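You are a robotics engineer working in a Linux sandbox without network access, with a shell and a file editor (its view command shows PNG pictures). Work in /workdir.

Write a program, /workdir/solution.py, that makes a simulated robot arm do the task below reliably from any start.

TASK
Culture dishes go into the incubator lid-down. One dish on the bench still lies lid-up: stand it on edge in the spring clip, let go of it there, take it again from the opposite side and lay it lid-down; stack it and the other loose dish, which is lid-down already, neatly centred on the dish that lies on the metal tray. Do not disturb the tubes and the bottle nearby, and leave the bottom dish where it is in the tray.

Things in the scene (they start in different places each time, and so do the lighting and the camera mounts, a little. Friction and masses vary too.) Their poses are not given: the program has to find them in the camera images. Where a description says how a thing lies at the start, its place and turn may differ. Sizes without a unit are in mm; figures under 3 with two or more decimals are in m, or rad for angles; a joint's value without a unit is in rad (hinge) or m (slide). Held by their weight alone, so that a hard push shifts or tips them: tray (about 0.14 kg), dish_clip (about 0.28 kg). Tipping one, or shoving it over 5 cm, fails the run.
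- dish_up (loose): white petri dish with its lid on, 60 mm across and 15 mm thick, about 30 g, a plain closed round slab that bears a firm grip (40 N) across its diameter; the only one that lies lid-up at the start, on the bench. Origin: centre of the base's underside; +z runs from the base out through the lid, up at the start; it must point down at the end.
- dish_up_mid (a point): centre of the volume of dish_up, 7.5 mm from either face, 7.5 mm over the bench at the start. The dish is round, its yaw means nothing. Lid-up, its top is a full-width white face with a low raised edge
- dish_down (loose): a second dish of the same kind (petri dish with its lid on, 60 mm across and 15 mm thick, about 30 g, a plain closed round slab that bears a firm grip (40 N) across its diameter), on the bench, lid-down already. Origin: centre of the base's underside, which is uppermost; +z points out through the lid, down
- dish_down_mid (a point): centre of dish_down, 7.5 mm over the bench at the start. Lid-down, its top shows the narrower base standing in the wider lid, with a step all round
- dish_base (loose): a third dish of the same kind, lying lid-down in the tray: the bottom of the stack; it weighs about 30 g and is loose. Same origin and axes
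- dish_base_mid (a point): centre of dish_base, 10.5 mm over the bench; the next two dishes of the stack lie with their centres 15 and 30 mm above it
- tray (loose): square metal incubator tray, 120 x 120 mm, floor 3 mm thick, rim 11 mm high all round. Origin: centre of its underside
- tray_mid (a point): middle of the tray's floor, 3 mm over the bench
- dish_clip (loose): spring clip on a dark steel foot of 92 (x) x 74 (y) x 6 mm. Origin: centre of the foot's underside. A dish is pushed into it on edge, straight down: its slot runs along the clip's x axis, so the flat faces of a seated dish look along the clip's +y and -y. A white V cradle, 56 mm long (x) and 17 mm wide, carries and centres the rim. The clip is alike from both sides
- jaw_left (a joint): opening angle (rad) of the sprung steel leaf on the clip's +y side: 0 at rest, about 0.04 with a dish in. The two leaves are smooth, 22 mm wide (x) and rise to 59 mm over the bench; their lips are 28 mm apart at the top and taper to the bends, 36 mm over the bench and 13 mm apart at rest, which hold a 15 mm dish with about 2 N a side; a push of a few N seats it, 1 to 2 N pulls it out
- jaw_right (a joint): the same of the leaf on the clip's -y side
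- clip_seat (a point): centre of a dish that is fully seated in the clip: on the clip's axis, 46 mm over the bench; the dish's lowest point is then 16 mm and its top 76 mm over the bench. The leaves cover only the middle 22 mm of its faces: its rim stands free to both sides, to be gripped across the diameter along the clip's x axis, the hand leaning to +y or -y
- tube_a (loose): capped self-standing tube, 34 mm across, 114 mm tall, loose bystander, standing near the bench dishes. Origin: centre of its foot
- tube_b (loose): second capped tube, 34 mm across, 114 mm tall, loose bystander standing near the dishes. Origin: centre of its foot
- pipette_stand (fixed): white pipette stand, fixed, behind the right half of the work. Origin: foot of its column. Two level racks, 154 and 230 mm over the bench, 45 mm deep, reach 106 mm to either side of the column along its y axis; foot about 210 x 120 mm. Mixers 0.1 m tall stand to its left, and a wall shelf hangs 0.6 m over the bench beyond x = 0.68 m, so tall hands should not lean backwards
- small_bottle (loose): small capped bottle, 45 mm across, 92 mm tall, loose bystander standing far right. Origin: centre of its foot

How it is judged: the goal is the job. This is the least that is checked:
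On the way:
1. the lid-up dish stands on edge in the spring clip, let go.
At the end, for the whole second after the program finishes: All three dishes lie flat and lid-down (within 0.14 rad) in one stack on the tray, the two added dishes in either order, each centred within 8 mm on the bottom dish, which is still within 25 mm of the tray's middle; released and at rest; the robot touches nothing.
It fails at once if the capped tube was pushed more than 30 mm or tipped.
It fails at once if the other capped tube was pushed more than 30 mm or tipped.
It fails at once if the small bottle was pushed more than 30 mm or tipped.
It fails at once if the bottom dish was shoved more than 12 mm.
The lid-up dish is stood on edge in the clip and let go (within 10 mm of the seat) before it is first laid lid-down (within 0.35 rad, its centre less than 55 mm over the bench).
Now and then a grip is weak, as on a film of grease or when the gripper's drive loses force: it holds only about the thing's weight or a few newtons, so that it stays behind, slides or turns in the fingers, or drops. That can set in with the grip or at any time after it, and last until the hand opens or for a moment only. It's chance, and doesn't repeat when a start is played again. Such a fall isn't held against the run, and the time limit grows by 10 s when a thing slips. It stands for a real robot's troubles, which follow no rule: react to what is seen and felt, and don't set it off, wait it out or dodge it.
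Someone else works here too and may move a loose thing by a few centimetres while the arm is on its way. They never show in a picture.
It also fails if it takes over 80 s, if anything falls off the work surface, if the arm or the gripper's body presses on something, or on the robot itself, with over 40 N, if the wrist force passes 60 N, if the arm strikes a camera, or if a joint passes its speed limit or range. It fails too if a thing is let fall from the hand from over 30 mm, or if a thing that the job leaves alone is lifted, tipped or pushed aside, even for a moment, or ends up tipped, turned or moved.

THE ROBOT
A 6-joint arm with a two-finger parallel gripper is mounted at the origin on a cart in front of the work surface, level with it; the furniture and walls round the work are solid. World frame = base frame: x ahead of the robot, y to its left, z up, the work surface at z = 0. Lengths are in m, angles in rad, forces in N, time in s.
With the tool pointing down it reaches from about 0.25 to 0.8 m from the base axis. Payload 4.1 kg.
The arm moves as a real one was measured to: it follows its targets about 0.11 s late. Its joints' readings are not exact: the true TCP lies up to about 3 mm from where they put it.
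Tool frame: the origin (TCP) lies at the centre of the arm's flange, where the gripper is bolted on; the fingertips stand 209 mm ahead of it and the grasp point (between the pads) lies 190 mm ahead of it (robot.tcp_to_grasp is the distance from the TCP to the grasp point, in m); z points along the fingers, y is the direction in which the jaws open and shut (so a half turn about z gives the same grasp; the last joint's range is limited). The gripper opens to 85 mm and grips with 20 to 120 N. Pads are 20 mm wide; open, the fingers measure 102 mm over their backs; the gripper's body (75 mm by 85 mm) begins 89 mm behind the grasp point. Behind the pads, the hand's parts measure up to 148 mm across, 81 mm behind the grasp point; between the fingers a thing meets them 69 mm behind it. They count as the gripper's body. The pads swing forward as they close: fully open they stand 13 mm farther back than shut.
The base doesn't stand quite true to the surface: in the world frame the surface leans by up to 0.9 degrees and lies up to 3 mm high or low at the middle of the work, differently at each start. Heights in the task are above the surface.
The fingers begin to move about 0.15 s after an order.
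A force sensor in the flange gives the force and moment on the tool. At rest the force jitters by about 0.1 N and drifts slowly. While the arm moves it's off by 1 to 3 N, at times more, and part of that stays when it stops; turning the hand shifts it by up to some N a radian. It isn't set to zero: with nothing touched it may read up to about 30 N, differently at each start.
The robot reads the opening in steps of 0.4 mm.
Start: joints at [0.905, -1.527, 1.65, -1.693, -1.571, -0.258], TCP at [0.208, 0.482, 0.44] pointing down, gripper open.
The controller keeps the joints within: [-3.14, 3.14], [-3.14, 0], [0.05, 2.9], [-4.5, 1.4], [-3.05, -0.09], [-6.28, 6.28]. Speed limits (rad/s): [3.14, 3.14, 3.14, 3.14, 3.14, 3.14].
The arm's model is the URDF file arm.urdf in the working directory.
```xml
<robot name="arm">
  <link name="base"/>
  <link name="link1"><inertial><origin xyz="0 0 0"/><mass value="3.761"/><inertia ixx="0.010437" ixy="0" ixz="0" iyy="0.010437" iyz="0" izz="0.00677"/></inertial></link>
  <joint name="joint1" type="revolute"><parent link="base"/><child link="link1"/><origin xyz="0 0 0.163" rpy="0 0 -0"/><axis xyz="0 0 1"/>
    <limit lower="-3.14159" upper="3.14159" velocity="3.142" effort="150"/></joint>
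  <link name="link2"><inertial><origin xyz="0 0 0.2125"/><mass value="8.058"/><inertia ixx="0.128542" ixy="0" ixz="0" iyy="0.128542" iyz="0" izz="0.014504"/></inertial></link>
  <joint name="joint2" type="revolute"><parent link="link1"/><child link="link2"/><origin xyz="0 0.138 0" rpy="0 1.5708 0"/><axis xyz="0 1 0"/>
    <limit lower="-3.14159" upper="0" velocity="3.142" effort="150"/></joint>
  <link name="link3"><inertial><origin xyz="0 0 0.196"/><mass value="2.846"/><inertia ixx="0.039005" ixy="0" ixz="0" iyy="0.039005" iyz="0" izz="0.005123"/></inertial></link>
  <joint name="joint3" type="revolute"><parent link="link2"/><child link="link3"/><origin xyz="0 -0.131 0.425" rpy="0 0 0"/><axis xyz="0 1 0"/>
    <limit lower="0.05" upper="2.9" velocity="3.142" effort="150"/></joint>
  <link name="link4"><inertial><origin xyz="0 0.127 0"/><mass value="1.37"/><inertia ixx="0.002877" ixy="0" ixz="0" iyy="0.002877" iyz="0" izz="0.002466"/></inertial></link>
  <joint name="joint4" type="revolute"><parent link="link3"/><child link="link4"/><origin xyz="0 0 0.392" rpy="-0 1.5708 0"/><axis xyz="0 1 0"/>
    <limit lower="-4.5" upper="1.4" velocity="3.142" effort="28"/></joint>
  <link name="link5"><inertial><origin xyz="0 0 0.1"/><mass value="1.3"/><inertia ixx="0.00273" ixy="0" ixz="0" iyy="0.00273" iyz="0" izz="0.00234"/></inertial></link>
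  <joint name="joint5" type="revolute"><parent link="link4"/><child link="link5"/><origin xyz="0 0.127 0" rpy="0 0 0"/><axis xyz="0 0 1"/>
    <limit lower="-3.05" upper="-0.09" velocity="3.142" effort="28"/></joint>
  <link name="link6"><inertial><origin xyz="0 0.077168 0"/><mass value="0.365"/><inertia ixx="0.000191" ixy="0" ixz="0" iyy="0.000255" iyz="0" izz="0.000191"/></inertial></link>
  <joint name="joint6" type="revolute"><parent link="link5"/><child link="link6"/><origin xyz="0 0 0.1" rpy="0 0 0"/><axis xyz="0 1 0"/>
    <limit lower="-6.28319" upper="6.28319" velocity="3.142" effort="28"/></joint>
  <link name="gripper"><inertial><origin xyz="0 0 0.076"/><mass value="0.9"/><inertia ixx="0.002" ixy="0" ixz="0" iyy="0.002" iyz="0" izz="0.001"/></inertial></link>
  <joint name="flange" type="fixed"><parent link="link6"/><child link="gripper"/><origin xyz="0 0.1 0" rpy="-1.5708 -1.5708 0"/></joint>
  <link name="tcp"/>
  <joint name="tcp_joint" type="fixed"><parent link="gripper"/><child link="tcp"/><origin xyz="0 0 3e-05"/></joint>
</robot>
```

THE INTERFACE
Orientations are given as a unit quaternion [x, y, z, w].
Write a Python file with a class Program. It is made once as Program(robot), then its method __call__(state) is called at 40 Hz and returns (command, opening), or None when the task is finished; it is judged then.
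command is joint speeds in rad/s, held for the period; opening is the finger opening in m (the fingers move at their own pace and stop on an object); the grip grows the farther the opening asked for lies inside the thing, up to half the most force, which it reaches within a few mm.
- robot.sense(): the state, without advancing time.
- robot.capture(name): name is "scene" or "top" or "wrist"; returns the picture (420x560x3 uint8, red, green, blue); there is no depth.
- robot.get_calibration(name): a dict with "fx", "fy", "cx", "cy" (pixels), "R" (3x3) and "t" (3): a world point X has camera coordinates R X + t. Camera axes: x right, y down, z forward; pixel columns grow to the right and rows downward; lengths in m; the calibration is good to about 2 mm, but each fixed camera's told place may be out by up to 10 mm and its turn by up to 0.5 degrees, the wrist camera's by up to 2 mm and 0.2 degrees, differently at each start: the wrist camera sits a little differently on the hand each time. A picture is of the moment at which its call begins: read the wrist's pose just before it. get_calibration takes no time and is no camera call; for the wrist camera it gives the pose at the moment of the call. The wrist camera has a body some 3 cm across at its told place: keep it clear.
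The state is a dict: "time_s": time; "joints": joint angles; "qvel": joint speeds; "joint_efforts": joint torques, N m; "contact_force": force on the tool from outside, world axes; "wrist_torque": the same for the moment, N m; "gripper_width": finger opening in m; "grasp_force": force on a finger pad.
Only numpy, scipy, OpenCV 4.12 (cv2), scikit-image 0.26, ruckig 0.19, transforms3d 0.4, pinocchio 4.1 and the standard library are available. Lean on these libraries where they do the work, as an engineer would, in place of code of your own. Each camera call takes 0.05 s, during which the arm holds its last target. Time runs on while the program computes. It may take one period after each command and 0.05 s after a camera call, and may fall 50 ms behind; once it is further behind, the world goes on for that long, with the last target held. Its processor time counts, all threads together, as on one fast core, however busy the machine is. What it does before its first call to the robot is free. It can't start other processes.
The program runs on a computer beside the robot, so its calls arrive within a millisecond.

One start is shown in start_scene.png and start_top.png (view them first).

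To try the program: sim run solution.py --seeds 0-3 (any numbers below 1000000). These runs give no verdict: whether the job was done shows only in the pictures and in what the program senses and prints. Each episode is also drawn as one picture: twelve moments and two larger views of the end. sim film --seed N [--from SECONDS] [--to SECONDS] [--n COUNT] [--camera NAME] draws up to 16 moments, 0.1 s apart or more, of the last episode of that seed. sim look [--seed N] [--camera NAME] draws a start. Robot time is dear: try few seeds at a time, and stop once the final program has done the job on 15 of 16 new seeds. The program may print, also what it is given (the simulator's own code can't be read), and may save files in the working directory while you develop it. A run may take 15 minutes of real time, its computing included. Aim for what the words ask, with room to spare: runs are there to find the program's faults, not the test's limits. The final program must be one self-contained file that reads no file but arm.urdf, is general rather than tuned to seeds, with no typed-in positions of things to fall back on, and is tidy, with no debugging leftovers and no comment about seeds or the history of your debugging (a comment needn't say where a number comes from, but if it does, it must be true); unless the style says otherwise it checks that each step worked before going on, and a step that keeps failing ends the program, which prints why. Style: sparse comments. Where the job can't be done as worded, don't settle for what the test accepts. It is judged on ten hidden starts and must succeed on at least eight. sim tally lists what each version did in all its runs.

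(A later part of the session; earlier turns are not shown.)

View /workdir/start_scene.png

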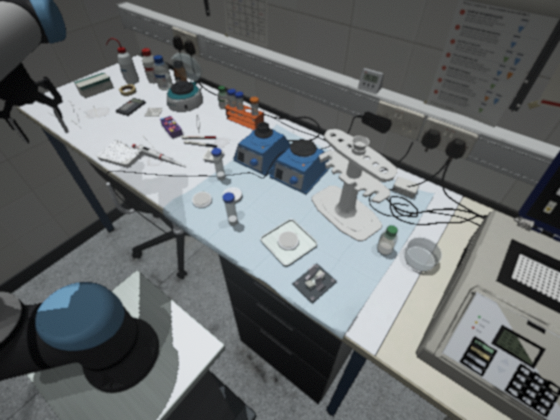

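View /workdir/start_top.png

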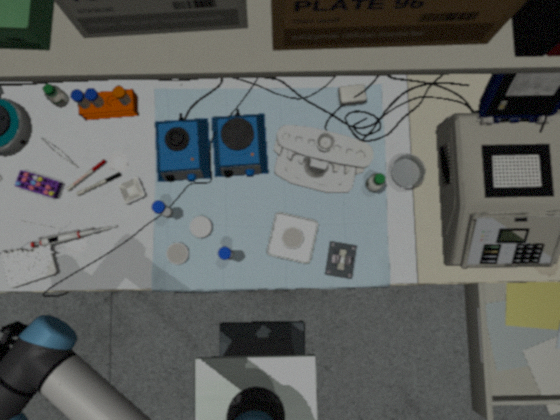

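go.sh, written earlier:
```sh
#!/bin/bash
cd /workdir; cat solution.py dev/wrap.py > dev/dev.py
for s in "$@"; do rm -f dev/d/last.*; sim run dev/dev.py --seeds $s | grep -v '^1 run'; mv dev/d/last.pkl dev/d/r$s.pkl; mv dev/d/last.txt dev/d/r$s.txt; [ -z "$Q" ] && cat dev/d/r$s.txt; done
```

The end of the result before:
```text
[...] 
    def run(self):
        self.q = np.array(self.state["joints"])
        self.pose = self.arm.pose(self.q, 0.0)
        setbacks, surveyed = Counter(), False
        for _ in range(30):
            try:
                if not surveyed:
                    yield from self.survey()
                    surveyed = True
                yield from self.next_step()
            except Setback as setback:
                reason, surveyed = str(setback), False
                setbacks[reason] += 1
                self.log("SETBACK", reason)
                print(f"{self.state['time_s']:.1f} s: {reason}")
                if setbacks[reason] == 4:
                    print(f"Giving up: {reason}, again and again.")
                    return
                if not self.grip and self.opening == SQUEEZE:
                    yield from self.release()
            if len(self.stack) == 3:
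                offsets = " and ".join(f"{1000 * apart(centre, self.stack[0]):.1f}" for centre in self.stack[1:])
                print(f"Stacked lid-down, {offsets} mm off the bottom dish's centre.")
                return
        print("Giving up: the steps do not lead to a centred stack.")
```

```bash
cd /workdir && cat dev/logged.py | sed -n 1,520p
```

```bash
cd /workdir && cat dev/logged.py | sed -n '521,1100p'; cat dev/go.sh
```

```text
"""Turn the lid-up dish over in the spring clip and stack both loose dishes on the one in the tray."""
import itertools
from collections import Counter, deque
from dataclasses import dataclass

import cv2
import numpy as np
import pinocchio as pin
import ruckig
from scipy import fft, interpolate, optimize

cv2.setNumThreads(1)
LOG = lambda *a: None

DT = 0.025
UP = np.array([0.0, 0.0, 1.0])
DISH_R, DISH_H, SEAT_Z = 0.030, 0.015, 0.046
WORK_LO, WORK_HI = np.array([0.30, -0.40]), np.array([0.63, 0.34])  # the stretch of bench that is searched
GEAR_BEHIND, GEAR_RIGHT = (0.0, 0.105), (0.105, 0.165)  # keep-out beyond it: margin and height

GRASP, TIP_WIDE, TIP_AJAR, TIP_HOLDING = 0.19, 0.196, 0.1994, 0.204  # from the flange
PAD_HALF, PAD_CLEARANCE = 0.010, 0.0025
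WIDE, AJAR, SQUEEZE = 0.085, 0.076, 0.0568
FIRM_FORCE, BUMP_FORCE = 15, 25
CAMERA = np.array([0.072, 0.015, 0.02 - GRASP])
SIGHT = np.array([-0.06, 0, 0.998])  # a line of sight that passes clear of the fingers

JOINT_LO = np.array([-3.1, -3.1, 0.1, -4.45, -3.0, -6.2])
JOINT_HI = np.array([3.1, -0.05, 2.8, 1.35, -0.14, 6.2])
MAX_JOINT_SPEED, CREEP = 2.4, 0.008
MAX_TILT = np.radians(72)
ALL_YAWS = np.radians(np.arange(-270, 271, 10))
ROOM = 0.025
SEEN, CLEARLY_SEEN = 0.45, 0.66
CENTRED, TRAY_MOVED = 0.004, 0.014


# ---- Vision: edge models are matched against wrist pictures ----

def edge_field(image):
    """Edge direction per pixel as a double-angle vector, nearly independent of contrast."""
    mix = np.float32([[0.33, 0.34, 0.33], [1.2, 0, -1.2]])
    planes = cv2.GaussianBlur(cv2.transform(np.float32(image), mix), (0, 0), 0.8)
    gx, gy = (cv2.Scharr(planes, -1, *d, scale=1 / 32) for d in ((1, 0), (0, 1)))
    xx, yy, xy = (p[..., 0] + p[..., 1] for p in (gx * gx, gy * gy, gx * gy))
    size = np.sqrt(xx + yy) + 1e-6
    gain = 1 / (size * (cv2.GaussianBlur(size, (0, 0), 2.0) + 1.0))
    return cv2.merge([(xx - yy) * gain, 2 * xy * gain])


class View:
    def __init__(self, image, calibration, hand):
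        self.image, self.hand = image, hand
        self.focal = np.array([calibration["fx"], calibration["fy"]])
        self.centre = np.array([calibration["cx"], calibration["cy"]])
        self.R = np.array(calibration["R"])
        self.eye = -self.R.T @ calibration["t"]
        self.field = edge_field(image)

    def pixels(self, points):
        cam = (points - self.eye) @ self.R.T
        return np.float32(cam[..., :2] / np.maximum(cam[..., 2:], 1e-3) * self.focal + self.centre)

    def colours(self, points):
        return cv2.remap(self.image, self.pixels(points), None, cv2.INTER_LINEAR)

    def on_level(self, pixel, z):
        ray = self.R.T @ np.append((pixel - self.centre) / self.focal, 1)
        return self.eye + ray * (z - self.eye[2]) / ray[2]

    def match(self, points, tangents):
        """How well each row of model edge points lies along the picture's edges."""
        at = self.pixels(points)
        step = self.pixels(points + 1e-3 * tangents) - at
        dx, dy = step[..., 0], step[..., 1]
        f = cv2.remap(self.field, at, None, cv2.INTER_LINEAR)
        return ((f[..., 0] * (dy * dy - dx * dx) - 2 * f[..., 1] * dx * dy) / (dx * dx + dy * dy + 1e-9)).mean(-1)


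def unit(v):
    return v / (np.linalg.norm(v, axis=-1, keepdims=True) + 1e-12)


def apart(a, b):
    return np.hypot(a[0] - b[0], a[1] - b[1])


def segment(a, b, count):
    return np.hstack([np.linspace(a, b, count), np.tile(unit(np.subtract(b, a)), (count, 1))])


def arc(centre, radius, count, half_span=np.pi, middle=0.0):
    a = middle + half_span * ((2 * np.arange(count) + 1) / count - 1)
    c, s = np.cos(a), np.sin(a)
    return np.column_stack([np.add(centre, radius * np.column_stack([c, s, 0 * a])), -s, c, 0 * a])


def rectangle(x, y, z, corner, count):
    return np.vstack([segment((corner - x, s * y, z), (x - corner, s * y, z), count) for s in (-1, 1)]
                     + [segment((s * x, corner - y, z), (s * x, y - corner, z), count) for s in (-1, 1)])


def rims(*arcs):
    return np.vstack([arc((0, 0, z / 1000), r / 1000, *rest) for r, z, *rest in arcs])


# Edge models are rows of (point, tangent). In a dish's, z is out of the face seen and x towards the camera.
CLIP_FOOT = rectangle(0.0458, 0.0368, 0.003, 0.004, 16)
CLIP_EDGES = np.vstack([CLIP_FOOT] + [arc((x, y, 0.01), r, 8) for x in (-0.0367, 0.0367)
                                      for y in (-0.0278, 0.0278) for r in (0.0018, 0.004)])
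STAND_FOOT = np.vstack([segment((x0, s * y0, 0.004), (x1, s * y1, 0.004), 20) for s in (-1, 1) for x0, y0, x1, y1 in
                        ((-0.064, 0, -0.064, 0.05), (-0.064, 0.05, -0.05, 0.101), (-0.04, 0.109, 0.02, 0.109))])
TRAY_EDGES = np.vstack([rectangle(half, half, 0.011, 0.012, 16) for half in (0.0563, 0.0592)])
DISH_OUTLINE = rims((28.5, 7.5, 120))
LID_SIDE = rims((29.2, 7.5, 60), (26.3, 7.3, 8, 1.3, np.pi), (26.9, -6.7, 12, 1.1))
BASE_SIDE = rims((26.45, 5.5, 40), (28.6, 5.3, 16, 1.4, np.pi), (29.3, 2.4, 12, 1.3), (29.4, -6.3, 12, 1.1))


def dish_match(views, centres, normals):
    normals = np.broadcast_to(normals, centres.shape)
    total = 0
    for view in views:
        sight = view.eye - centres
        lid_seen = (sight * normals).sum(-1) > 0
        z = np.where(lid_seen[:, None], normals, -normals)
        y = unit(np.cross(z, sight))
        axes = np.stack([np.cross(y, z), y, z], 1)
        model = np.where(lid_seen[:, None, None], LID_SIDE, BASE_SIDE)
        total += view.match(centres[:, None] + model[..., :3] @ axes, model[..., 3:] @ axes)
    return total / len(views)


def yaw_axes(yaw):
    c, s, o = np.cos(yaw), np.sin(yaw), np.zeros_like(yaw)
    return np.stack([c, s, o, -s, c, o, o, o, o + 1], -1).reshape(*np.shape(yaw), 3, 3)


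def upright_match(views, model, poses):
    axes = yaw_axes(poses[:, 3])
    return np.mean([v.match(poses[:, None, :3] + model[:, :3] @ axes, model[:, 3:] @ axes) for v in views], 0)


def best_fit(score, guess, span, step):
    """Maximise a batched score within about guess +- span: a grid, then a simplex from its best node."""
    step = np.array(step, float)
    counts = np.rint(np.array(span) / step)
    grid = np.array(list(itertools.product(*(np.arange(-n, n + 1) for n in counts))))
    values = np.concatenate([score(guess + part * step) for part in np.array_split(grid, len(grid) // 500 + 1)])
    start, bound = grid[values.argmax()], np.where(counts > 0, counts + 0.7, 0)
    result = optimize.minimize(
        lambda u: -score((guess + u.clip(-bound, bound) * step)[None])[0], start, method="Nelder-Mead",
        options=dict(initial_simplex=start + 0.6 * np.eye(len(step) + 1, len(step)), xatol=0.05, fatol=0.002, maxfev=120))
    return guess + result.x.clip(-bound, bound) * step, -result.fun


def around(point):
    return point[:2] - 0.13, point[:2] + 0.13


def sweep(views, model, yaws, z, count, bounds=(WORK_LO - 0.03, WORK_HI + 0.03)):
    """The best places (x, y, z, yaw) of a level outline."""
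    cell = 0.002
    axes = [np.arange(lo, hi, cell) for lo, hi in zip(*bounds)]
    plane = np.stack(np.meshgrid(*axes, z + model[0, 2], indexing="ij"), -1)[:, :, 0]
    shape = [fft.next_fast_len(n + int(np.abs(model[:, :2]).max() / cell)) for n in plane.shape[:2]]
    spectra = [fft.fft2(edge_field(v.colours(plane)).view(np.complex64)[..., 0], shape) for v in views]
    maps = []
    for yaw in yaws:
        at = (model[:, 0] + 1j * model[:, 1]) * np.exp(1j * yaw) / cell
        kernel = np.zeros(shape, np.complex64)
        np.add.at(kernel, (np.rint(at.real).astype(int), np.rint(at.imag).astype(int)),
                  ((model[:, 3] - 1j * model[:, 4]) * np.exp(-1j * yaw)) ** 2)
        kernel = fft.fft2(kernel).conj()
        maps.append(np.max([fft.ifft2(s * kernel).real for s in spectra], 0)[:plane.shape[0], :plane.shape[1]])
    best, which = np.max(maps, 0), np.argmax(maps, 0)
    places = []
    for _ in range(count):
        i = np.unravel_index(best.argmax(), best.shape)
        places.append(np.array([*plane[i][:2], z, yaws[which[i]]]))
        best[np.linalg.norm(plane - plane[i], axis=-1) < 0.02] = -np.inf
    return places


def mount_error(view):
    """How far the camera sits from its told place on the hand, from where the open pads appear."""
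    model = np.vstack([segment((x0, y, z0), (x1, y, TIP_WIDE), 16) for y in (-WIDE / 2, WIDE / 2)
                       for x0, z0, x1 in ((-PAD_HALF, TIP_WIDE, PAD_HALF), (PAD_HALF, 0.165, PAD_HALF),
                                          (-PAD_HALF, 0.165, -PAD_HALF))])
    R, origin = view.hand.rotation, view.hand.translation
    return best_fit(lambda e: view.match((model[:, :3] - e[:, None]) @ R.T + origin, model[:, 3:] @ R.T),
                    np.zeros(3), [0.003] * 3, [0.0006, 0.0006, 0.0015])[0]


def showing(views, centre, radius):
    """The views that show most of a level circle, neither cut off nor behind the black gripper."""
    ring = arc(centre[:3], radius, 24)[None, :, :3]
    shares = [(v.colours(ring).max(-1) > 22).mean() for v in views]
    return [v for v, share in zip(views, shares) if share >= max(shares) - 0.1]


def fit_dish(views, guess, normal, span, height_span):
    return best_fit(lambda p: dish_match(views, p, normal), guess[:3], [span, span, height_span], [0.001, 0.001, 0.0015])


def warmth(views, centre):
    """Red over blue in a flat dish's upper face: a base is beige, a lid white."""
    face = np.stack([arc(centre[:3] + DISH_H / 2 * UP, r, 24)[:, :3] for r in (0.008, 0.014, 0.02)])
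    red, _, blue = np.float32([v.colours(face) for v in views]).T
    return np.median((red - blue) / (red + blue + 1))


def is_shadow(view, centre):
    face, surround = (np.median(view.colours(arc(centre + DISH_H / 2 * UP, r, 24)[None, :, :3])) for r in (0.02, 0.04))
    return face < 0.75 * surround


def fit_in_clip(views, seat, yaw, upright):
    """Centre, lean and match of a dish in the clip; one that is not pushed home can lean about the leaves' bends."""
    def centres(p):
        offset = p[..., :3].copy()
        offset[..., 0] += np.tan(p[..., 3]) * (p[..., 2] + 0.01)
        return seat + offset @ yaw_axes(yaw)

    def score(p):
        return dish_match(views, centres(p), lid_normal(yaw, upright + p[:, 3])) - 0.4 * np.abs(p[:, 3])

    fit, quality = best_fit(score, np.array([0, 0, 0.013, 0]), [0.002, 0.004, 0.017, 0.27], [0.001, 0.002, 0.001, 0.09])
    return centres(fit), fit[3], quality


def fit_upright(views, model, guess, height_span=0.006):
    return best_fit(lambda p: upright_match(views, model, p), guess,
                    [0.003, 0.003, height_span, 0.05], [0.001, 0.001, 0.003, 0.025])


def confirm(view, model, pose):
    """The pose of something refined in a close view; None if it is better seen somewhere else."""
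    def score(poses):
        return upright_match([view], model, poses)

    here, quality = best_fit(score, pose, [0.003, 0.003, 0.002, 0], [0.001, 0.001, 0.002, 0.02])
    there, rival = best_fit(score, pose, [0.045, 0.045, 0, 0], [0.0015, 0.0015, 0.002, 0.02])
    LOG("confirm", here - pose, quality, there - pose, rival)
    return None if apart(there, pose) > 0.009 and rival > max(quality + 0.15, 0.8 * SEEN) else here


def find_upright(views, name, outline, model, yaws, z=0.0, **where):
    size = np.abs(outline[:, :2]).max()
    fits = [fit_upright(showing(views, guess, size), model, guess)
            for guess in sweep(views, outline, np.radians(yaws), z, 2, **where)]
    pose, quality = max(fits, key=lambda f: f[1])
    LOG(name, pose, [q for _, q in fits])
    if quality < SEEN:
        raise Setback(f"the {name} was not found")
    return pose


def find_clip(views, z=0.0, **where):
    return find_upright(views, "clip", CLIP_FOOT, CLIP_EDGES, np.arange(-90, 90, 5), z, **where)


def find_tray(views):
    return find_upright(views, "tray", TRAY_EDGES, TRAY_EDGES, np.arange(-45, 45, 3))


def find_stand(views):
    return find_upright(views, "pipette stand", STAND_FOOT, STAND_FOOT, np.arange(-46, 46, 2),
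                        bounds=(WORK_LO + [0.15, 0], WORK_HI + [0.15, 0]))


def find_posts(view):
    """Tubes and bottle, by their coloured caps: (cylinder, how much of the cap shows)."""
    hsv = cv2.cvtColor(cv2.GaussianBlur(view.image, (0, 0), 1.0), cv2.COLOR_RGB2HSV)
    posts = []
    for hues, saturation, cap, radius, height in (((107, 125), 130, 0.0175, 0.018, 0.114),
                                                  ((50, 85), 80, 0.015, 0.024, 0.092)):
        mask = cv2.inRange(hsv, (hues[0], saturation, 22), (hues[1], 255, 255))
        mask = cv2.morphologyEx(mask, cv2.MORPH_OPEN, np.ones((5, 5), np.uint8))
        for outline in cv2.findContours(mask, cv2.RETR_EXTERNAL, cv2.CHAIN_APPROX_NONE)[0]:
            level = np.float32([view.on_level(p, height - 0.005)[:2] for p in cv2.convexHull(outline)[:, 0]])
            centre, size = cv2.minEnclosingCircle(level)
            share = cv2.contourArea(level) / (np.pi * max(size, cap) ** 2)
            if size < 1.5 * cap and share > 0.35:
                posts.append((np.array([*centre, radius, height, 0]), share))
    return posts


# ---- Geometry: a hand pose is (x, y, z, yaw, tilt) of the grasp point ----
# The jaws' axis stays level; positive tilt lowers the camera's side of the hand.

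def rotation(yaw, tilt):
    c, s, ct, st = np.cos(yaw), np.sin(yaw), np.cos(tilt), np.sin(tilt)
    return np.array([[c * ct, s, -c * st], [s * ct, -c, -s * st], [-st, 0 * s, -ct]])


def pose_at(point, offset, yaw, tilt):
    """The hand pose that puts a hand-fixed offset from the grasp point at a world point."""
    return np.array([*(point[:3] - rotation(yaw, tilt) @ offset), yaw, tilt])


def raised(pose, dz):
    return pose + [0, 0, dz, 0, 0]


def lid_normal(yaw, angle):
    """Lid direction of a dish turned from lid-up by angle about the jaws' axis."""
    return np.stack([np.cos(yaw) * np.sin(angle), np.sin(yaw) * np.sin(angle), np.cos(angle)], -1)


def grip_offset(tilt):
    """Dish centre from the grasp point, for a grip whose pads just clear a flat dish's underside at this tilt."""
    side = 1 if tilt > 0 else -1
    lowest_corner = np.array([side * PAD_HALF, 0, TIP_HOLDING - GRASP])
    level, _, up = rotation(0, tilt)
    return lowest_corner + side * PAD_HALF * (1.15 * abs(tilt) - 1) * level + (DISH_H / 2 - PAD_CLEARANCE) * up


def near_angle(angle, reference, period=2 * np.pi):
    return angle + period * np.round((reference - angle) / period)


# Spheres (x, y, z, radius) in the tool frame round the fingers, body, wrist and camera, and round a held dish.
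HAND = np.array([(x, s * 0.043, z, 0.008) for x in (-0.005, 0.005) for s in (-1, 1) for z in (0.194, 0.18, 0.166)]
                + [(0, s * y, z, r) for s in (-1, 1) for y, z, r in
                   ((0.048, 0.15, 0.017), (0.053, 0.13, 0.02), (0.055, 0.109, 0.02), (0.028, 0.125, 0.024))]
                + [(0, 0, z, 0.047) for z in (0.085, 0.06, 0.03, 0, -0.035)]
                + [(0, 0, -0.07, 0.055), (0, 0, -0.11, 0.06), (0.072, 0.015, 0.02, 0.022)])
LADEN_HAND = np.vstack([HAND, (0, 0, 0.198, 0.031)])
TRAY_RIM, CLIP_RIM = rectangle(0.057, 0.057, 0.011, 0, 12), rectangle(0.042, 0.033, 0.01, 0, 8)


def gaps(centres, radii, cylinders):
    """Least distance of the spheres from each upright cylinder (x, y, radius, top, bottom)."""
    x, y, z = (centres[..., None, i] for i in range(3))
    aside = np.hypot(x - cylinders[:, 0], y - cylinders[:, 1]) - cylinders[:, 2]
    beyond = np.maximum(z - cylinders[:, 3], cylinders[:, 4] - z)
    return (np.hypot(aside.clip(0), beyond.clip(0)) - radii[:, None]).reshape(-1, len(cylinders)).min(0)


def straight_up(pose):
    return [raised(pose, 0.025), raised(pose, 0.05)]


def ways_into_clip(pose):
    """Where the open hand can wait before it takes a dish from the clip: beside it, under the racks, or over it."""
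    return [raised(pose, 0.015) + np.append(0.035 * lid_normal(pose[3], np.sign(pose[4]) * np.pi / 2), [0, 0]),
            raised(pose, 0.045)]


def ways_out_of_clip(pose):
    """Straight up, so that a slipping dish falls back in; or, under the racks, up and on along the slot."""
    slot = rotation(*pose[3:])[:, 1]
    return [straight_up(pose),
            [raised(pose, 0.025), raised(pose, 0.05) - np.append(0.025 * np.sign(slot[0]) * slot, [0, 0])]]


def fence(pose, outline, radius, bottom=0.0):
    """Cylinders along an outline of something at pose."""
    return [(x, y, radius, z, bottom) for x, y, z in pose[:3] + outline[:, :3] @ yaw_axes(pose[3])]


def stand_cylinders(stand):
    racks = fence(stand, segment((0, -0.095, 0.245), (0, 0.095, 0.245), 11), 0.0225, stand[2] + 0.146)
    foot = fence(stand, segment((0, -0.055, 0.02), (0, 0.055, 0.02), 3), 0.062)
    return racks + foot + [(*stand[:2], 0.033, stand[2] + 0.29, 0)]


class Bench:
    """The work surface's slightly leaning plane, from heights seen and felt."""

    def __init__(self):
        self.rows = [[1 / 0.003, 0, 0, 0], [0, 1 / 0.008, 0, 0], [0, 0, 1 / 0.008, 0]]

    @staticmethod
    def terms(point):
        return np.append(1, point[:2] - (WORK_LO + WORK_HI) / 2)

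    def add(self, point, z, sigma):
        self.rows.append(np.append(self.terms(point), z) / sigma)

    def under(self, point, height=0.0):
        """The point at a height over the bench."""
        rows = np.array(self.rows)
        return np.array([*point[:2], height + self.terms(point) @ np.linalg.lstsq(rows[:, :3], rows[:, 3])[0]])


class Arm:
    def __init__(self):
        self.model = pin.buildModelFromUrdf("arm.urdf")
        self.data = self.model.createData()
        self.tcp = self.model.getFrameId("tcp")

    def flange(self, q):
        pin.framesForwardKinematics(self.model, self.data, q)
        return self.data.oMf[self.tcp].copy()

    def wrist(self, q):
        self.flange(q)
        return np.array([self.data.oMi[j].translation for j in (4, 5)])

    def pose(self, q, near_yaw):
        hand = self.flange(q)
        R = hand.rotation
        return np.array([*hand.act(GRASP * UP), near_angle(np.arctan2(R[0, 1], -R[1, 1]), near_yaw),
                         np.arctan2(-R[2, 0], -R[2, 2])])

    def solve(self, pose, q=None):
        """Joints for a hand pose, from q or else elbow-up; None if out of reach."""
        if q is None:
            pan = np.arctan2(pose[1], pose[0]) - 0.3
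            q = np.array([pan, -1.4, 2.0, -2.1, -1.57, pan - pose[3]])
        R = rotation(*pose[3:])
        goal = pin.SE3(R, pose[:3] - GRASP * R[:, 2])
        for _ in range(40):
            error = pin.log6(self.flange(q).actInv(goal)).vector
            if np.abs(error).max() < 1e-5:
                return q if ((JOINT_LO < q) & (q < JOINT_HI)).all() else None
            dq = np.linalg.solve(pin.computeFrameJacobian(self.model, self.data, q, self.tcp), error)
            q = q + dq * min(1, 0.3 / np.abs(dq).max())
        return None


def timed_line(delta, speed):
    """Offsets along a straight move, one per period."""
    length, turn = (max(np.linalg.norm(part), 1e-6) for part in (delta[:3], delta[3:]))
    limits = ruckig.InputParameter(1)
    limits.current_position, limits.target_position = [0.0], [1.0]
    limits.max_velocity = [min(speed / length, 2.0 / turn)]
    limits.max_acceleration = [min(1.2 / length, 5.0 / turn)]
    limits.max_jerk = [min(10.0 / length, 40.0 / turn)]
    profile = ruckig.Trajectory(1)
    ruckig.Ruckig(1).calculate(limits, profile)
    times = np.arange(1, np.ceil(profile.duration / DT) + 1) * DT
    return np.outer([profile.at_time(min(t, profile.duration))[0][0] for t in times], delta)


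def timed_path(start, waypoints, speed):
    """Poses through the waypoints, each leg starting shortly before the last has ended."""
    path = start[None].copy()
    for goal in waypoints:
        if np.abs(goal - path[-1]).max() > 1e-4:
            leg = timed_line(goal - path[-1], speed)
            overlap = min(6, len(path) // 3, len(leg) // 3)
            path = np.vstack([path, np.tile(path[-1], (len(leg) - overlap, 1))])
            path[-len(leg):] += leg
    return path


# ---- The job ----

class Setback(Exception):
    """A step did not work; the program takes stock and tries again."""


@dataclass(eq=False)
class Dish:
    centre: np.ndarray
    lid: np.ndarray


@dataclass
class Grip:
    offset: np.ndarray  # dish centre from the grasp point, in tool axes
    lid_up_tilt: float  # the hand's tilt at which the lid faces up
    for_clip: bool


class Program:
    """Each step is a generator of joint targets, one per period."""

    def __init__(self, robot):
        self.robot, self.arm = robot, Arm()
        self.steps = self.run()
        self.state = self.q = self.pose = self.mount_error = None
        self.forces, self.pad_forces = deque(maxlen=4), deque(maxlen=16)
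        self.opening, self.grip = WIDE, None
        self.posts, self.loose, self.stack, self.free_spots = [], [], [], []
        self.bench = Bench()
        self.clip = self.tray = self.stand = self.lid_warmth = None
        self.lid_in_clip = None  # lid direction of the dish that may stand in the clip
        self.was_in_clip = self.doubted = self.disturbed = False

    def __call__(self, state):
        self.state = state
        self.forces.append(np.array(state["contact_force"]))
        self.pad_forces.append(state["grasp_force"])
        q = next(self.steps, None)
        if q is None:
            return None
        speeds, self.q = (q - self.q) / DT, q
        return speeds, self.opening

    def log(self, *a):
        pass

    # Moving

    def wait(self, seconds, until=lambda: False):
        for _ in range(round(seconds / DT)):
            if until():
                break
            yield self.q

    def settle(self):
        yield from self.wait(0.5, lambda: np.abs(self.state["joints"] - self.q).max() < 0.001)

    def move(self, *waypoints, speed=0.45, touch=None, watch=True):
        """Follow the waypoints. With touch, stop at that upward force and return whether it came."""
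        poses = timed_path(self.pose, waypoints, speed)
        if len(poses) == 1:
            return False
        joints = [self.q]
        for pose in poses[1:]:
            joints.append(self.arm.solve(pose, joints[-1]))
            if joints[-1] is None:
                raise Setback("a pose is out of reach")
        stretch = max(1, np.abs(np.diff(joints, axis=0)).max() / (MAX_JOINT_SPEED * DT))
        track = interpolate.interp1d(np.linspace(0, 1, len(joints)), np.hstack([joints, poses]), axis=0)
        rows = list(track(np.linspace(0, 1, int(np.ceil((len(joints) - 1) * stretch)) + 1)[1:]))
        unloaded = np.mean(self.forces, 0)
```

```text
        for i, row in enumerate(rows + rows[-1:] * (5 if touch else 0)):
            self.pose = row[6:]
            yield row[:6]
            load = self.forces[-1] - unloaded
            if touch and load[2] > touch:
                yield from self.halt()
                return True
            if watch and np.linalg.norm(load) > BUMP_FORCE:
                yield from self.halt()
                earlier = rows[min(max(i - 12, 0), len(rows) - 1)]
                yield from np.linspace(self.q, earlier[:6], 24)
                self.pose = earlier[6:]
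                yield from self.wait(0.3)
                raise Setback("the hand bumped into something")
            self.check_hold()
        return False

    def halt(self):
        """Pull the target back to where the lagging arm is."""
        here, most = np.array(self.state["joints"]), MAX_JOINT_SPEED * DT
        self.pose = self.arm.pose(here, self.pose[3])
        while np.abs(here - self.q).max() > 1e-9:
            yield self.q + (here - self.q).clip(-most, most)

    def lower(self, goal, speed):
        if (yield from self.move(goal, speed=speed, touch=10)):
            yield from self.move(raised(self.pose, 0.015), speed=0.05, watch=False)
            raise Setback("something is in the way below the hand")

    def check_hold(self):
        shut = self.state["gripper_width"] < SQUEEZE + 0.001 and self.state["grasp_force"] < 2
        if self.grip and (shut or max(self.pad_forces) < 0.02):
            self.grip = None
            raise Setback("the dish slipped out of the hand")

    def grasp(self, grip):
        for _ in range(2):
            self.opening = SQUEEZE
            yield from self.wait(0.8, lambda: self.state["grasp_force"] > FIRM_FORCE)
            yield from self.wait(0.15)
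            self.log("grasp", self.state["gripper_width"], self.state["grasp_force"])
            if self.state["gripper_width"] < 2 * DISH_R + 0.002 and self.state["grasp_force"] > FIRM_FORCE:
                self.grip = grip
                return
            yield from self.release()
        raise Setback("the fingers did not get hold of the dish")

    def release(self):
        self.grip, self.opening = None, AJAR
        yield from self.wait(1.0, lambda: self.state["gripper_width"] > AJAR - 0.003)

    # Planning

    def seat(self):
        return self.clip[:3] + SEAT_Z * UP

    def obstacles(self, target=None):
        """Upright cylinders to keep clear of, but for the low thing at target."""
        low = [(*c[:2], DISH_R, c[2] + DISH_H / 2, 0) for c in [d.centre for d in self.loose] + self.stack[-1:]]
        low.append((*self.clip[:2], 0.032, self.clip[2] + (0.06 if self.grip or self.lid_in_clip is None else 0.078), 0))
        return np.array([post for post, _ in self.posts] + stand_cylinders(self.stand)
                        + [c for c in low if target is None or apart(c, target) > 0.02])

    def clearances(self, poses, cylinders):
        """The hand's least distance from each cylinder, and from the gear beyond the work area, over these poses."""
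        poses, spheres = np.atleast_2d(poses), LADEN_HAND if self.grip else HAND
        centres = poses[:, None, :3] + (spheres[:, :3] - GRASP * UP) @ rotation(poses[:, 3], poses[:, 4]).T
        x, y, z = np.moveaxis(centres, -1, 0)
        gear = [(np.hypot((inside + margin).clip(0), (z - height).clip(0)) - spheres[:, 3]).min()
                for inside, (margin, height) in ((WORK_HI[0] - x, GEAR_BEHIND), (y - WORK_LO[1], GEAR_RIGHT))]
        return np.append(gaps(centres, spheres[:, 3], cylinders), gear)

    def comfort(self, pose, target, way=straight_up):
        """Room at a working pose and on the way from it, capped where more is of no use; negative if it cannot be taken."""
        cylinders = self.obstacles(target)
        room = self.clearances([pose, *way(pose)], cylinders).min()
        q = self.arm.solve(pose) if room > 0 and abs(pose[4]) < MAX_TILT else None
        if q is None:
            return -1
        wrist = self.arm.wrist(q)
        hand = pose[:3] + (HAND[:, :3] - GRASP * UP) @ rotation(*pose[3:]).T
        ledges = fence(self.tray, TRAY_RIM, 0.004) + fence(self.clip, CLIP_RIM, 0.004)
        return min(ROOM, room, *gaps(wrist, np.full(2, 0.065), cylinders), np.hypot(*wrist[0, :2]) - 0.22,
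                   4 * gaps(hand, HAND[:, 3], np.array(ledges)).min() + 0.008,
                   (hand[:, 2] - HAND[:, 3])[HAND[:, 2] < 0.14].min() - 0.01)

    def choose(self, poses, target, penalty=lambda pose: 0, way=straight_up):
        """The roomiest of the poses, with little turning on the way there."""
        comforts = [self.comfort(p, target, way) for p in poses]
        merits = [c - 0.002 * abs(p[3] - self.pose[3]) - penalty(p) if c > 0 else -np.inf
                  for p, c in zip(poses, comforts)]
        if max(comforts, default=0) <= 0:
            raise Setback("there is no room for the hand")
        best = int(np.argmax(merits))
        self.log("choose", np.degrees(poses[best][3:]), "comfort", comforts[best])
        return poses[best]

    def clip_yaws(self):
        return [yaw for yaw in self.clip[3] + np.pi * np.arange(-2.5, 3) if abs(yaw) < ALL_YAWS[-1]]

    def travel(self, goal):
        """Go up, across and down, no higher than the things on the way ask for, swinging out to the front if need be."""
        if self.stand is None:
            return (yield from self.move(goal))
        cylinders, options = self.obstacles(), []
        enough = np.minimum(ROOM, self.clearances([self.pose, goal], cylinders))
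        for lift, (bow, step) in itertools.product(np.arange(0, 0.18, 0.02), ((0, 0), (0.06, 0), (0, 0.04), (0, 0.1))):
            z = min(self.pose[2], goal[2]) + lift
            start, end = (raised(p, max(0, z - p[2])) - [step, 0, 0, 0, 0] for p in (self.pose, goal))
            way = [start, (start + end) / 2 - [bow, 0, 0, 0, 0], end] if bow else [start, end]
            options.append((lift + 1.5 * bow + 2 * step, way))
        least_cost, best, blocked = np.inf, None, True
        for detour, way in sorted(options, key=lambda o: o[0]):
            if 0.04 * detour > least_cost:
                break
            stops = [self.pose, *way, goal]
            room = self.clearances(np.vstack([np.linspace(a, b, 16) for a, b in zip(stops, stops[1:])]), cylinders)
            cost = (enough - room).max() + 0.04 * detour
            if cost < least_cost:
                least_cost, best, blocked = cost, way, (room < np.minimum(0, enough - 0.001)).any()
                info = (detour, room.min(), (enough - room).max())
        self.log("travel", info)
        if blocked:
            raise Setback("there is no free way for the hand")
        yield from self.move(*best, goal)

    # Looking

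    def capture(self):
        yield from self.settle()
        self.check_hold()
        hand = self.arm.flange(np.array(self.robot.sense()["joints"]))
        calibration = self.robot.get_calibration("wrist")
        view = View(self.robot.capture("wrist"), calibration, hand)
        if self.mount_error is None:
            self.mount_error = mount_error(view)
        view.eye += hand.rotation @ self.mount_error
        return view

    def note_posts(self, view):
        for post, share in find_posts(view):
            same = [i for i, (p, _) in enumerate(self.posts) if p[3] == post[3] and apart(p, post) < 0.05]
            if not same:
                self.posts.append((post, share))
            elif share > min(self.posts[same[0]][1], 0.8):
                self.posts[same[0]] = (post, share)

    def look_at(self, point, yaw):
        """A picture from above the point, from as close and as straight as there is room for."""
        cylinders, options = self.obstacles(), []
        for distance, aside in itertools.product(np.arange(0.26, 0.37, 0.02), (0, -0.03, 0.03, -0.06, 0.06, -0.09, 0.09)):
            pose = pose_at(point, CAMERA + distance * SIGHT + [0, aside, 0], yaw, 0.0)
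            options.append((min(*self.clearances(pose, cylinders), ROOM) - 0.05 * distance - 0.1 * abs(aside), pose))
        yield from self.travel(max(options, key=lambda o: o[0])[1])
        view = yield from self.capture()
        self.note_posts(view)
        return view

    def relocate(self, view, dish, least=SEEN):
        """A flat dish's centre in a view from above, even if it has been moved a little; None if it is not there."""
        fits = [fit_dish([view], place, dish.lid, 0.003, 0)
                for place in sweep([view], DISH_OUTLINE, [0], dish.centre[2], 3, around(dish.centre))]
        self.log("relocate", dish.centre, fits[0], fits[1][1], warmth([view], fits[0][0]))
        fits = [(q - 5 * apart(c, dish.centre), c) for c, q in fits if q > least and apart(c, dish.centre) < 0.055]
        return max(fits, key=lambda f: f[0])[1] if fits else None

    def look_at_dish(self, dish, yaw):
        """Update the dish, and any other loose one that shows, from above; return the view and how far it was off."""
        view = yield from self.look_at(dish.centre, yaw)
        for other in self.loose:
            if other is not dish and (centre := self.relocate(view, other, 2 * SEEN)) is not None:
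                other.centre = centre
        centre = self.relocate(view, dish)
        if centre is None:
            raise Setback("a dish is no longer where it lay")
        known, dish.centre = dish.centre, centre
        return view, apart(known, centre)

    def sight_dishes(self, views, least=CLEARLY_SEEN):
        """(centre, warmth) of the dishes that lie on the bench or in the tray, the clearest first."""
        fits = []
        for place in sweep(views, DISH_OUTLINE, [0], DISH_H / 2, 6):
            if all(apart(place, p) > 0.04 for p in [post for post, _ in self.posts] + self.stack + [self.stand]):
                guess = self.bench.under(place, DISH_H / 2 + (0.003 if apart(place, self.tray) < 0.04 else 0))
                centre, quality, view = max(((*fit_dish([v], guess, lid, 0.005, 0.003), v) for lid in (UP, -UP)
                                             for v in showing(views, place, DISH_R)), key=lambda f: f[1])
                if not is_shadow(view, centre):
                    fits.append((quality, np.append(centre[:2], guess[2]), warmth([view], centre)))
        self.log("sighted", fits)
        sighted = []
        for quality, centre, tint in sorted(fits, key=lambda f: -f[0]):
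            if quality > least and all(apart(centre, other) > 0.05 for other, _ in sighted):
                sighted.append((centre, tint))
        return sighted

    def identify(self, views, centre, tint):
        lid = UP if tint < self.lid_warmth else -UP
        return Dish(fit_dish(showing(views, centre, DISH_R), centre, lid, 0.004, 0)[0], lid)

    def first_inventory(self, views):
        """Of three dishes the whitest is the lid-up one, and the one in the tray the stack's bottom."""
        sighted = self.sight_dishes(views)[:3]
        if len(sighted) < 3 or min(apart(centre, self.tray) for centre, _ in sighted) > 0.04:
            raise Setback("the three dishes were not all found")
        self.lid_warmth = np.mean(sorted(tint for _, tint in sighted)[:2])
        base, *self.loose = sorted((self.identify(views, *s) for s in sighted), key=lambda d: apart(d.centre, self.tray))
        self.stack = [base.centre]
        for dish, height in [(base, 0.0105)] + [(d, DISH_H / 2) for d in self.loose if d.lid[2] < 0]:
            seen, _ = fit_dish(showing(views, dish.centre, DISH_R), dish.centre, -UP, 0.002, 0.006)
            self.log("dish z", seen[2] - height)
            self.bench.add(seen, seen[2] - height, 0.003)

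    def later_inventory(self, views):
        self.disturbed = True
        missing = 3 - len(self.stack) - bool(self.grip)
        self.loose = [self.identify(views, *s) for s in self.sight_dishes(views)[:missing]]
        if len(self.loose) == missing:
            return
        top, seen = self.stack[-1], showing(views, self.stack[-1], 0.05)
        bare = fit_dish(seen, top, -UP, 0.004, 0)[1]
        centre, quality = max((fit_dish(seen, top + DISH_H * UP, lid, 0.03, 0) for lid in (UP, -UP)), key=lambda f: f[1])
        self.log("on stack?", bare, centre, quality)
        if quality > max(bare, CLEARLY_SEEN):
            self.loose.append(self.identify(views, centre, warmth(seen, centre)))
        elif self.lid_in_clip is None:
            # A fallen dish may lean on something and match poorly.
            faint = [s for s in self.sight_dishes(views, SEEN) if s[1] > self.lid_warmth - 0.035]
            self.loose = [self.identify(views, *s) for s in faint[:missing]]
            if len(self.loose) < missing:
                raise Setback("a dish is missing")

    def survey(self):
        """Sweep the camera over the work area and find everything anew."""
        views = []
        yaw = np.pi / 2 * (1 if self.pose[3] > 0 else -1)
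        stations = np.linspace(WORK_HI[1] - 0.14, WORK_LO[1] + 0.14, 4)
        for y in sorted(stations, reverse=bool(self.pose[1] > stations.mean())):
            spot = np.array([(WORK_LO[0] + WORK_HI[0]) / 2, y, 0])
            yield from self.travel(pose_at(spot, CAMERA + 0.42 * SIGHT, yaw, 0.0))
            views.append((yield from self.capture()))
            self.note_posts(views[-1])
        self.clip, tray = find_clip(views), find_tray(views)
        if self.stack and apart(tray, self.tray) > TRAY_MOVED:
            self.stack = [centre + [*(tray - self.tray)[:2], 0] for centre in self.stack]
        self.tray = tray
        if self.free_spots:
            self.later_inventory(views)
        else:
            self.stack, self.bench = [], Bench()
            self.stand = find_stand(views)
            self.bench.add(self.clip, self.clip[2], 0.0015)
            self.stand[:3] = self.bench.under(self.stand)
            self.first_inventory(views)
        self.log("survey", self.stack, self.loose, self.lid_warmth, [p[:2] for p, _ in self.posts])

    def measure_grip(self, view):
        """Find the dish between the fingers, where it may have slid or turned."""
        grip, (yaw, tilt) = self.grip, self.pose[3:]
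        along = unit(grip.offset - CAMERA) * [1, 0, 1]
        axes = np.array([np.cross([0, 1, 0], along), along])

        def score(p):
            centres = view.hand.translation + (GRASP * UP + grip.offset + p[:, :2] @ axes) @ view.hand.rotation.T
            match = dish_match([view], centres, lid_normal(yaw, tilt - grip.lid_up_tilt - p[:, 2]))
            return match - 8 * np.abs(p[:, 1]) - 0.2 * np.abs(p[:, 2])

        fit, quality = best_fit(score, np.zeros(3), [0.003, 0, 0], [0.001, 0.002, 0.05])
        slid_fit, slid_quality = best_fit(score, np.zeros(3), [0.018, 0.015, 1.5], [0.001, 0.003, 0.075])
        self.log("in hand", fit[0], quality, slid_fit, slid_quality)
        if slid_quality > quality + 0.18:
            fit, quality = slid_fit, slid_quality
        if quality > SEEN:
            self.grip = Grip(grip.offset + fit[:2] @ axes, grip.lid_up_tilt + fit[2], grip.for_clip)

    # Steps

    def pick(self, dish):
        for_clip = dish.lid[2] > 0 or (len(self.stack) == 2 and not self.was_in_clip)
        tilts = np.radians([45, 37, 53, -45] if for_clip else [0, 25, -25])
        drawbacks = dict(zip(tilts, [0, 0.008, 0.008, 0.02]))
        if for_clip:
            for tilt in tilts:
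                drawbacks[tilt] += ROOM - self.room_in_clip(grip_offset(tilt), tilt - np.sign(tilt) * np.pi / 2)

        def penalty(pose):
            onward = min(abs(pose[3] - yaw) for yaw in self.clip_yaws()) if for_clip else 0
            return drawbacks[pose[4]] + 0.003 * onward

        def plan():
            return self.choose([pose_at(dish.centre, grip_offset(tilt), yaw, tilt) for tilt in tilts for yaw in ALL_YAWS],
                               dish.centre, penalty)

        self.opening = AJAR
        on_bench = apart(dish.centre, self.tray) > 0.085
        if on_bench:
            dish.centre = self.bench.under(dish.centre, DISH_H / 2)
        pose = plan()
        for _ in range(3):
            room = self.comfort(pose, dish.centre)
            _, moved = yield from self.look_at_dish(dish, pose[3])
            if moved > 0.005 or self.comfort(pose, dish.centre) < 0.6 * room:
                pose = plan()
                continue
            offset = grip_offset(pose[4])
            yield from self.travel(raised(pose_at(dish.centre, offset, *pose[3:]), 0.035))
            close = yield from self.capture()
            centre, quality = fit_dish([close], dish.centre, dish.lid, 0.003, 0.003)
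            self.log("hover", centre - dish.centre, quality)
            if quality > SEEN:
                break
        else:
            raise Setback("the dish could not be located closely")
        pose = pose_at(dish.centre, offset, *pose[3:])
        if on_bench:
            # Feel for the bench with the open fingertips, which swing forward as they close.
            yield from self.lower(pose, 0.035)
            if not (yield from self.move(raised(pose, -0.016), speed=CREEP, touch=4)):
                raise Setback("the bench was not felt")
            rise = PAD_CLEARANCE + (TIP_HOLDING - TIP_AJAR) * np.cos(pose[4])
            self.bench.add(dish.centre, dish.centre[2] - DISH_H / 2 + self.pose[2] + rise - pose[2], 0.0007)
            self.log("touch", self.pose[2] + rise - pose[2], dish.centre)
            self.free_spots.append(self.bench.under(dish.centre, DISH_H / 2))
            yield from self.move(raised(self.pose, rise))
        else:
            yield from self.lower(raised(pose, 0.002), 0.02)
        yield from self.grasp(Grip(offset, pose[4] + (0 if dish.lid[2] > 0 else np.pi), for_clip))
        self.loose.remove(dish)
        self.lid_in_clip = None
        self.measure_grip((yield from self.capture()))
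        yield from self.move(raised(self.pose, 0.025), speed=0.1)

    def deliver(self):
        """Take the held dish onward; if it has turned too far in the fingers, to where it can be taken anew."""
        if not self.grip.for_clip and abs(self.flat_tilt(np.pi)) < MAX_TILT:
            yield from self.add_to_stack()
        elif self.room_in_clip(self.grip.offset, self.edge_tilt()) > 0:
            yield from self.insert()
        else:
            yield from self.set_aside()

    def room_in_clip(self, offset, tilt):
        return max(self.comfort(pose_at(self.seat(), offset, yaw, tilt), self.seat()) for yaw in self.clip_yaws())

    def turns_far(self, pose):
        """The arm's errors cancel only if it works with about the yaw it looked with."""
        return abs(pose[3] - self.pose[3]) > 0.6

    def worth_another_look(self, seems_moved):
        """A slanted close view may raise a doubt once; the next view from above settles it."""
        self.doubted = seems_moved and not self.doubted
        return self.doubted

    def flat_tilt(self, lid_angle):
        return near_angle(self.grip.lid_up_tilt + lid_angle, 0)

    def edge_tilt(self):
        return near_angle(self.grip.lid_up_tilt + np.pi / 2, 0, np.pi)

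    def look_at_clip(self, yaw):
        for _ in range(3):
            view = yield from self.look_at(self.clip[:3], yaw)
            known, self.clip = self.clip, find_clip([view], self.clip[2], bounds=around(self.clip))
            if apart(known, self.clip) < 0.008:
                return view
        raise Setback("the clip does not stay in place")

    def retake_poses(self, lid):
        """Grips on a dish in the clip from its base's side, the camera under or over the hand."""
        poses = []
        for yaw in self.clip_yaws():
            side = -np.sign(lid @ lid_normal(yaw, np.pi / 2))
            poses += [pose_at(self.seat(), grip_offset(side * (lean - np.pi / 2)), yaw, side * lean)
                      for lean in np.radians([45, 37, 53, 29, 21])]
        return poses

    def way_into_clip(self, pose):
        cylinders = self.obstacles(self.clip)
        return max(ways_into_clip(pose), key=lambda p: min(*self.clearances(p, cylinders), ROOM))

    def way_out_of_clip(self, pose):
        cylinders = self.obstacles(self.clip)
        return max(ways_out_of_clip(pose), key=lambda way: min(*self.clearances(way, cylinders), 0.4 * ROOM))

    def retake_way(self, pose):
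        return [self.way_into_clip(pose), *self.way_out_of_clip(pose)]

    @staticmethod
    def retake_penalty(pose):
        return 0.02 * abs(abs(pose[4]) - np.pi / 4) + 0.006 * (pose[4] < 0)

    def insert(self):
        def poses():
            return [pose_at(self.seat(), self.grip.offset, yaw, self.edge_tilt()) for yaw in self.clip_yaws()]

        def lid(pose):
            return lid_normal(pose[3], pose[4] - self.grip.lid_up_tilt)

        def cramped_retake(pose):
            return ROOM - max(self.comfort(p, self.seat(), self.retake_way) - self.retake_penalty(p)
                              for p in self.retake_poses(lid(pose)))

        yaw = self.choose(poses(), self.seat(), cramped_retake)[3]
        self.measure_grip((yield from self.look_at_clip(yaw)))
        if self.room_in_clip(self.grip.offset, self.edge_tilt()) <= 0:
            return
        pose = self.choose(poses(), self.seat(), cramped_retake)
        if self.turns_far(pose):
            return
        self.lid_in_clip = lid(pose)
        yield from self.travel(raised(pose, 0.052))
        close = yield from self.capture()
        self.measure_grip(close)
        clip = confirm(close, CLIP_EDGES, self.clip)
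        if abs(self.edge_tilt() - pose[4]) > 0.15 or self.worth_another_look(clip is None):
            return
        if clip is not None:
            slot = yaw_axes(self.clip[3])[0]
            self.clip[:3] += slot * (slot @ (clip - self.clip)[:3])
        pose = pose_at(self.seat(), self.grip.offset, pose[3], self.edge_tilt())
        yield from self.move(raised(pose, 0.05))
        yield from self.press_home(pose)

    def press_home(self, seated):
        yield from self.lower(raised(seated, 0.007), 0.035)
        t = yield from self.move(raised(seated, -0.005), speed=CREEP, touch=6)
        self.log("seated", t, self.pose[2] - seated[2])
        yield from self.release()
        yield from self.move(raised(self.pose, 0.05))

    def retake(self):
        """Take the dish from the clip from its base's side; if it is not fully seated, push it home instead."""
        def plan():
            return self.choose(self.retake_poses(self.lid_in_clip), self.seat(), self.retake_penalty, self.retake_way)

        self.opening = AJAR
        above = yield from self.look_at_clip(plan()[3])
        pose = plan()
        if self.turns_far(pose):
            return
        yaw, tilt = pose[3:]
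        upright = -np.sign(tilt) * np.pi / 2
        yield from self.travel(self.way_into_clip(pose))
        close = yield from self.capture()
        centre, lean, quality = fit_in_clip([above, close], self.seat(), yaw, upright)
        self.log("in clip", centre - self.seat(), lean, quality)
        if quality < SEEN:
            self.lid_in_clip = None
            raise Setback("no dish is seen in the clip")
        proud = centre[2] - self.seat()[2]
        seated = proud < 0.0065
        self.was_in_clip |= seated
        offset = grip_offset(tilt + upright)
        yield from self.lower(pose_at(centre, offset, yaw, tilt + (0 if seated else lean)), 0.05)
        yield from self.grasp(Grip(offset, tilt - upright, False))
        if seated:
            yield from self.move(*self.way_out_of_clip(self.pose), speed=0.1)
        else:
            yield from self.move(raised(pose, proud), speed=0.03)
            yield from self.press_home(pose)

    def lay(self, pose):
        """Lower the held dish until it rests, let go and return where its centre is."""
        yield from self.move(raised(pose, 0.024))
        yield from self.lower(raised(pose, 0.006), 0.035)
        landed = yield from self.move(raised(pose, -0.007), speed=CREEP, touch=3.5)
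        self.log("placed", landed, self.pose[2] - pose[2])
        centre = self.pose[:3] + rotation(*self.pose[3:]) @ self.grip.offset
        yield from self.release()
        yield from self.move(raised(self.pose, 0.03))
        if not landed:
            raise Setback("the dish was not felt to land")
        return centre

    def set_aside(self):
        tilt = near_angle(self.grip.lid_up_tilt, 0, np.pi)
        spots = [spot for spot in self.free_spots if min(apart(spot, self.clip), apart(spot, self.tray) - 0.025) > 0.09]
        pose = self.choose([pose_at(spot, self.grip.offset, yaw, tilt) for spot in spots for yaw in ALL_YAWS], None)
        yield from self.travel(raised(pose, 0.025))
        lid = UP * np.sign(np.cos(tilt - self.grip.lid_up_tilt))
        self.loose.append(Dish((yield from self.lay(pose)), lid))

    def add_to_stack(self):
        def target():
            return np.array([*self.stack[0][:2], self.stack[-1][2] + DISH_H])

        def plan():
            return self.choose([pose_at(target(), self.grip.offset, yaw, self.flat_tilt(np.pi)) for yaw in ALL_YAWS], target())

        if len(self.stack) == 1:
            self.stack = [self.bench.under(self.stack[0], 0.0105)]
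        seen = Dish(self.stack[-1], -UP)
        above, moved = yield from self.look_at_dish(seen, plan()[3])
        self.measure_grip(above)
        known, top = self.stack[-1], seen.centre
        tray, _ = best_fit(lambda p: upright_match([above], TRAY_EDGES, p), np.append(self.bench.under(self.tray), self.tray[3]),
                           [0.008 + moved] * 2 + [0, 0.03], [0.0012, 0.0012, 0.002, 0.03])
        knocked_aside = self.disturbed and len(self.stack) > 1 and moved > 0.005 and apart(tray, self.tray) < TRAY_MOVED
        self.log("tray", tray - self.tray, _)
        self.stack = self.stack[:-1] + [top] if knocked_aside else [centre + top - known for centre in self.stack]
        self.tray, self.disturbed = tray, False
        if apart(top, self.stack[0]) > 1.5 * CENTRED:
            self.loose.append(Dish(self.stack.pop(), -UP))
            return (yield from self.set_aside())
        if abs(self.flat_tilt(np.pi)) > MAX_TILT or moved > 0.01:
            return
        pose = plan()
        if self.turns_far(pose):
            return
        yield from self.travel(raised(pose, 0.025))
        close = yield from self.capture()
        self.measure_grip(close)
        if abs(self.flat_tilt(np.pi) - pose[4]) > 0.15 or self.worth_another_look(confirm(close, TRAY_EDGES, tray) is None):
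            return
        dish = Dish((yield from self.lay(pose_at(target(), self.grip.offset, pose[3], self.flat_tilt(np.pi)))), -UP)
        self.loose.append(dish)
        yield from self.look_at_dish(dish, self.pose[3])
        self.log("after", dish.centre - target())

    def on_stack(self, dish):
        return (dish.lid[2] < -0.99 and apart(dish.centre, self.stack[0]) < CENTRED
                and abs(dish.centre[2] - self.stack[-1][2] - DISH_H) < DISH_H / 2)

    def next_step(self):
        if self.grip:
            yield from self.deliver()
        elif len(self.loose) + len(self.stack) < 3:
            yield from self.retake()
        else:
            dish = min(self.loose, key=lambda d: (apart(d.centre, self.stack[0]) > 2 * DISH_R, d.lid[2]))
            if self.on_stack(dish):
                self.loose.remove(dish)
                self.stack.append(dish.centre)
            else:
                yield from self.pick(dish)

    def run(self):
        self.q = np.array(self.state["joints"])
        self.pose = self.arm.pose(self.q, 0.0)
        setbacks, surveyed = Counter(), False
        for _ in range(30):
            try:
                if not surveyed:
                    yield from self.survey()
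                    surveyed = True
                yield from self.next_step()
            except Setback as setback:
                reason, surveyed = str(setback), False
                setbacks[reason] += 1
                self.log("SETBACK", reason)
                print(f"{self.state['time_s']:.1f} s: {reason}")
                if setbacks[reason] == 4:
                    print(f"Giving up: {reason}, again and again.")
                    return
                if not self.grip and self.opening == SQUEEZE:
                    yield from self.release()
            if len(self.stack) == 3:
                offsets = " and ".join(f"{1000 * apart(centre, self.stack[0]):.1f}" for centre in self.stack[1:])
                print(f"Stacked lid-down, {offsets} mm off the bottom dish's centre.")
                return
        print("Giving up: the steps do not lead to a centred stack.")
#!/bin/bash
cd /workdir; (cat dev/logged.py dev/wrap.py; echo "INJ=[$INJ]") > dev/dev.py
for s in "$@"; do rm -f dev/d/last.*; sim run dev/dev.py --seeds $s | grep -v '^1 run'; mv dev/d/last.pkl dev/d/r$s.pkl; mv dev/d/last.txt dev/d/r$s.txt; [ -z "$Q" ] && cat dev/d/r$s.txt; done
```

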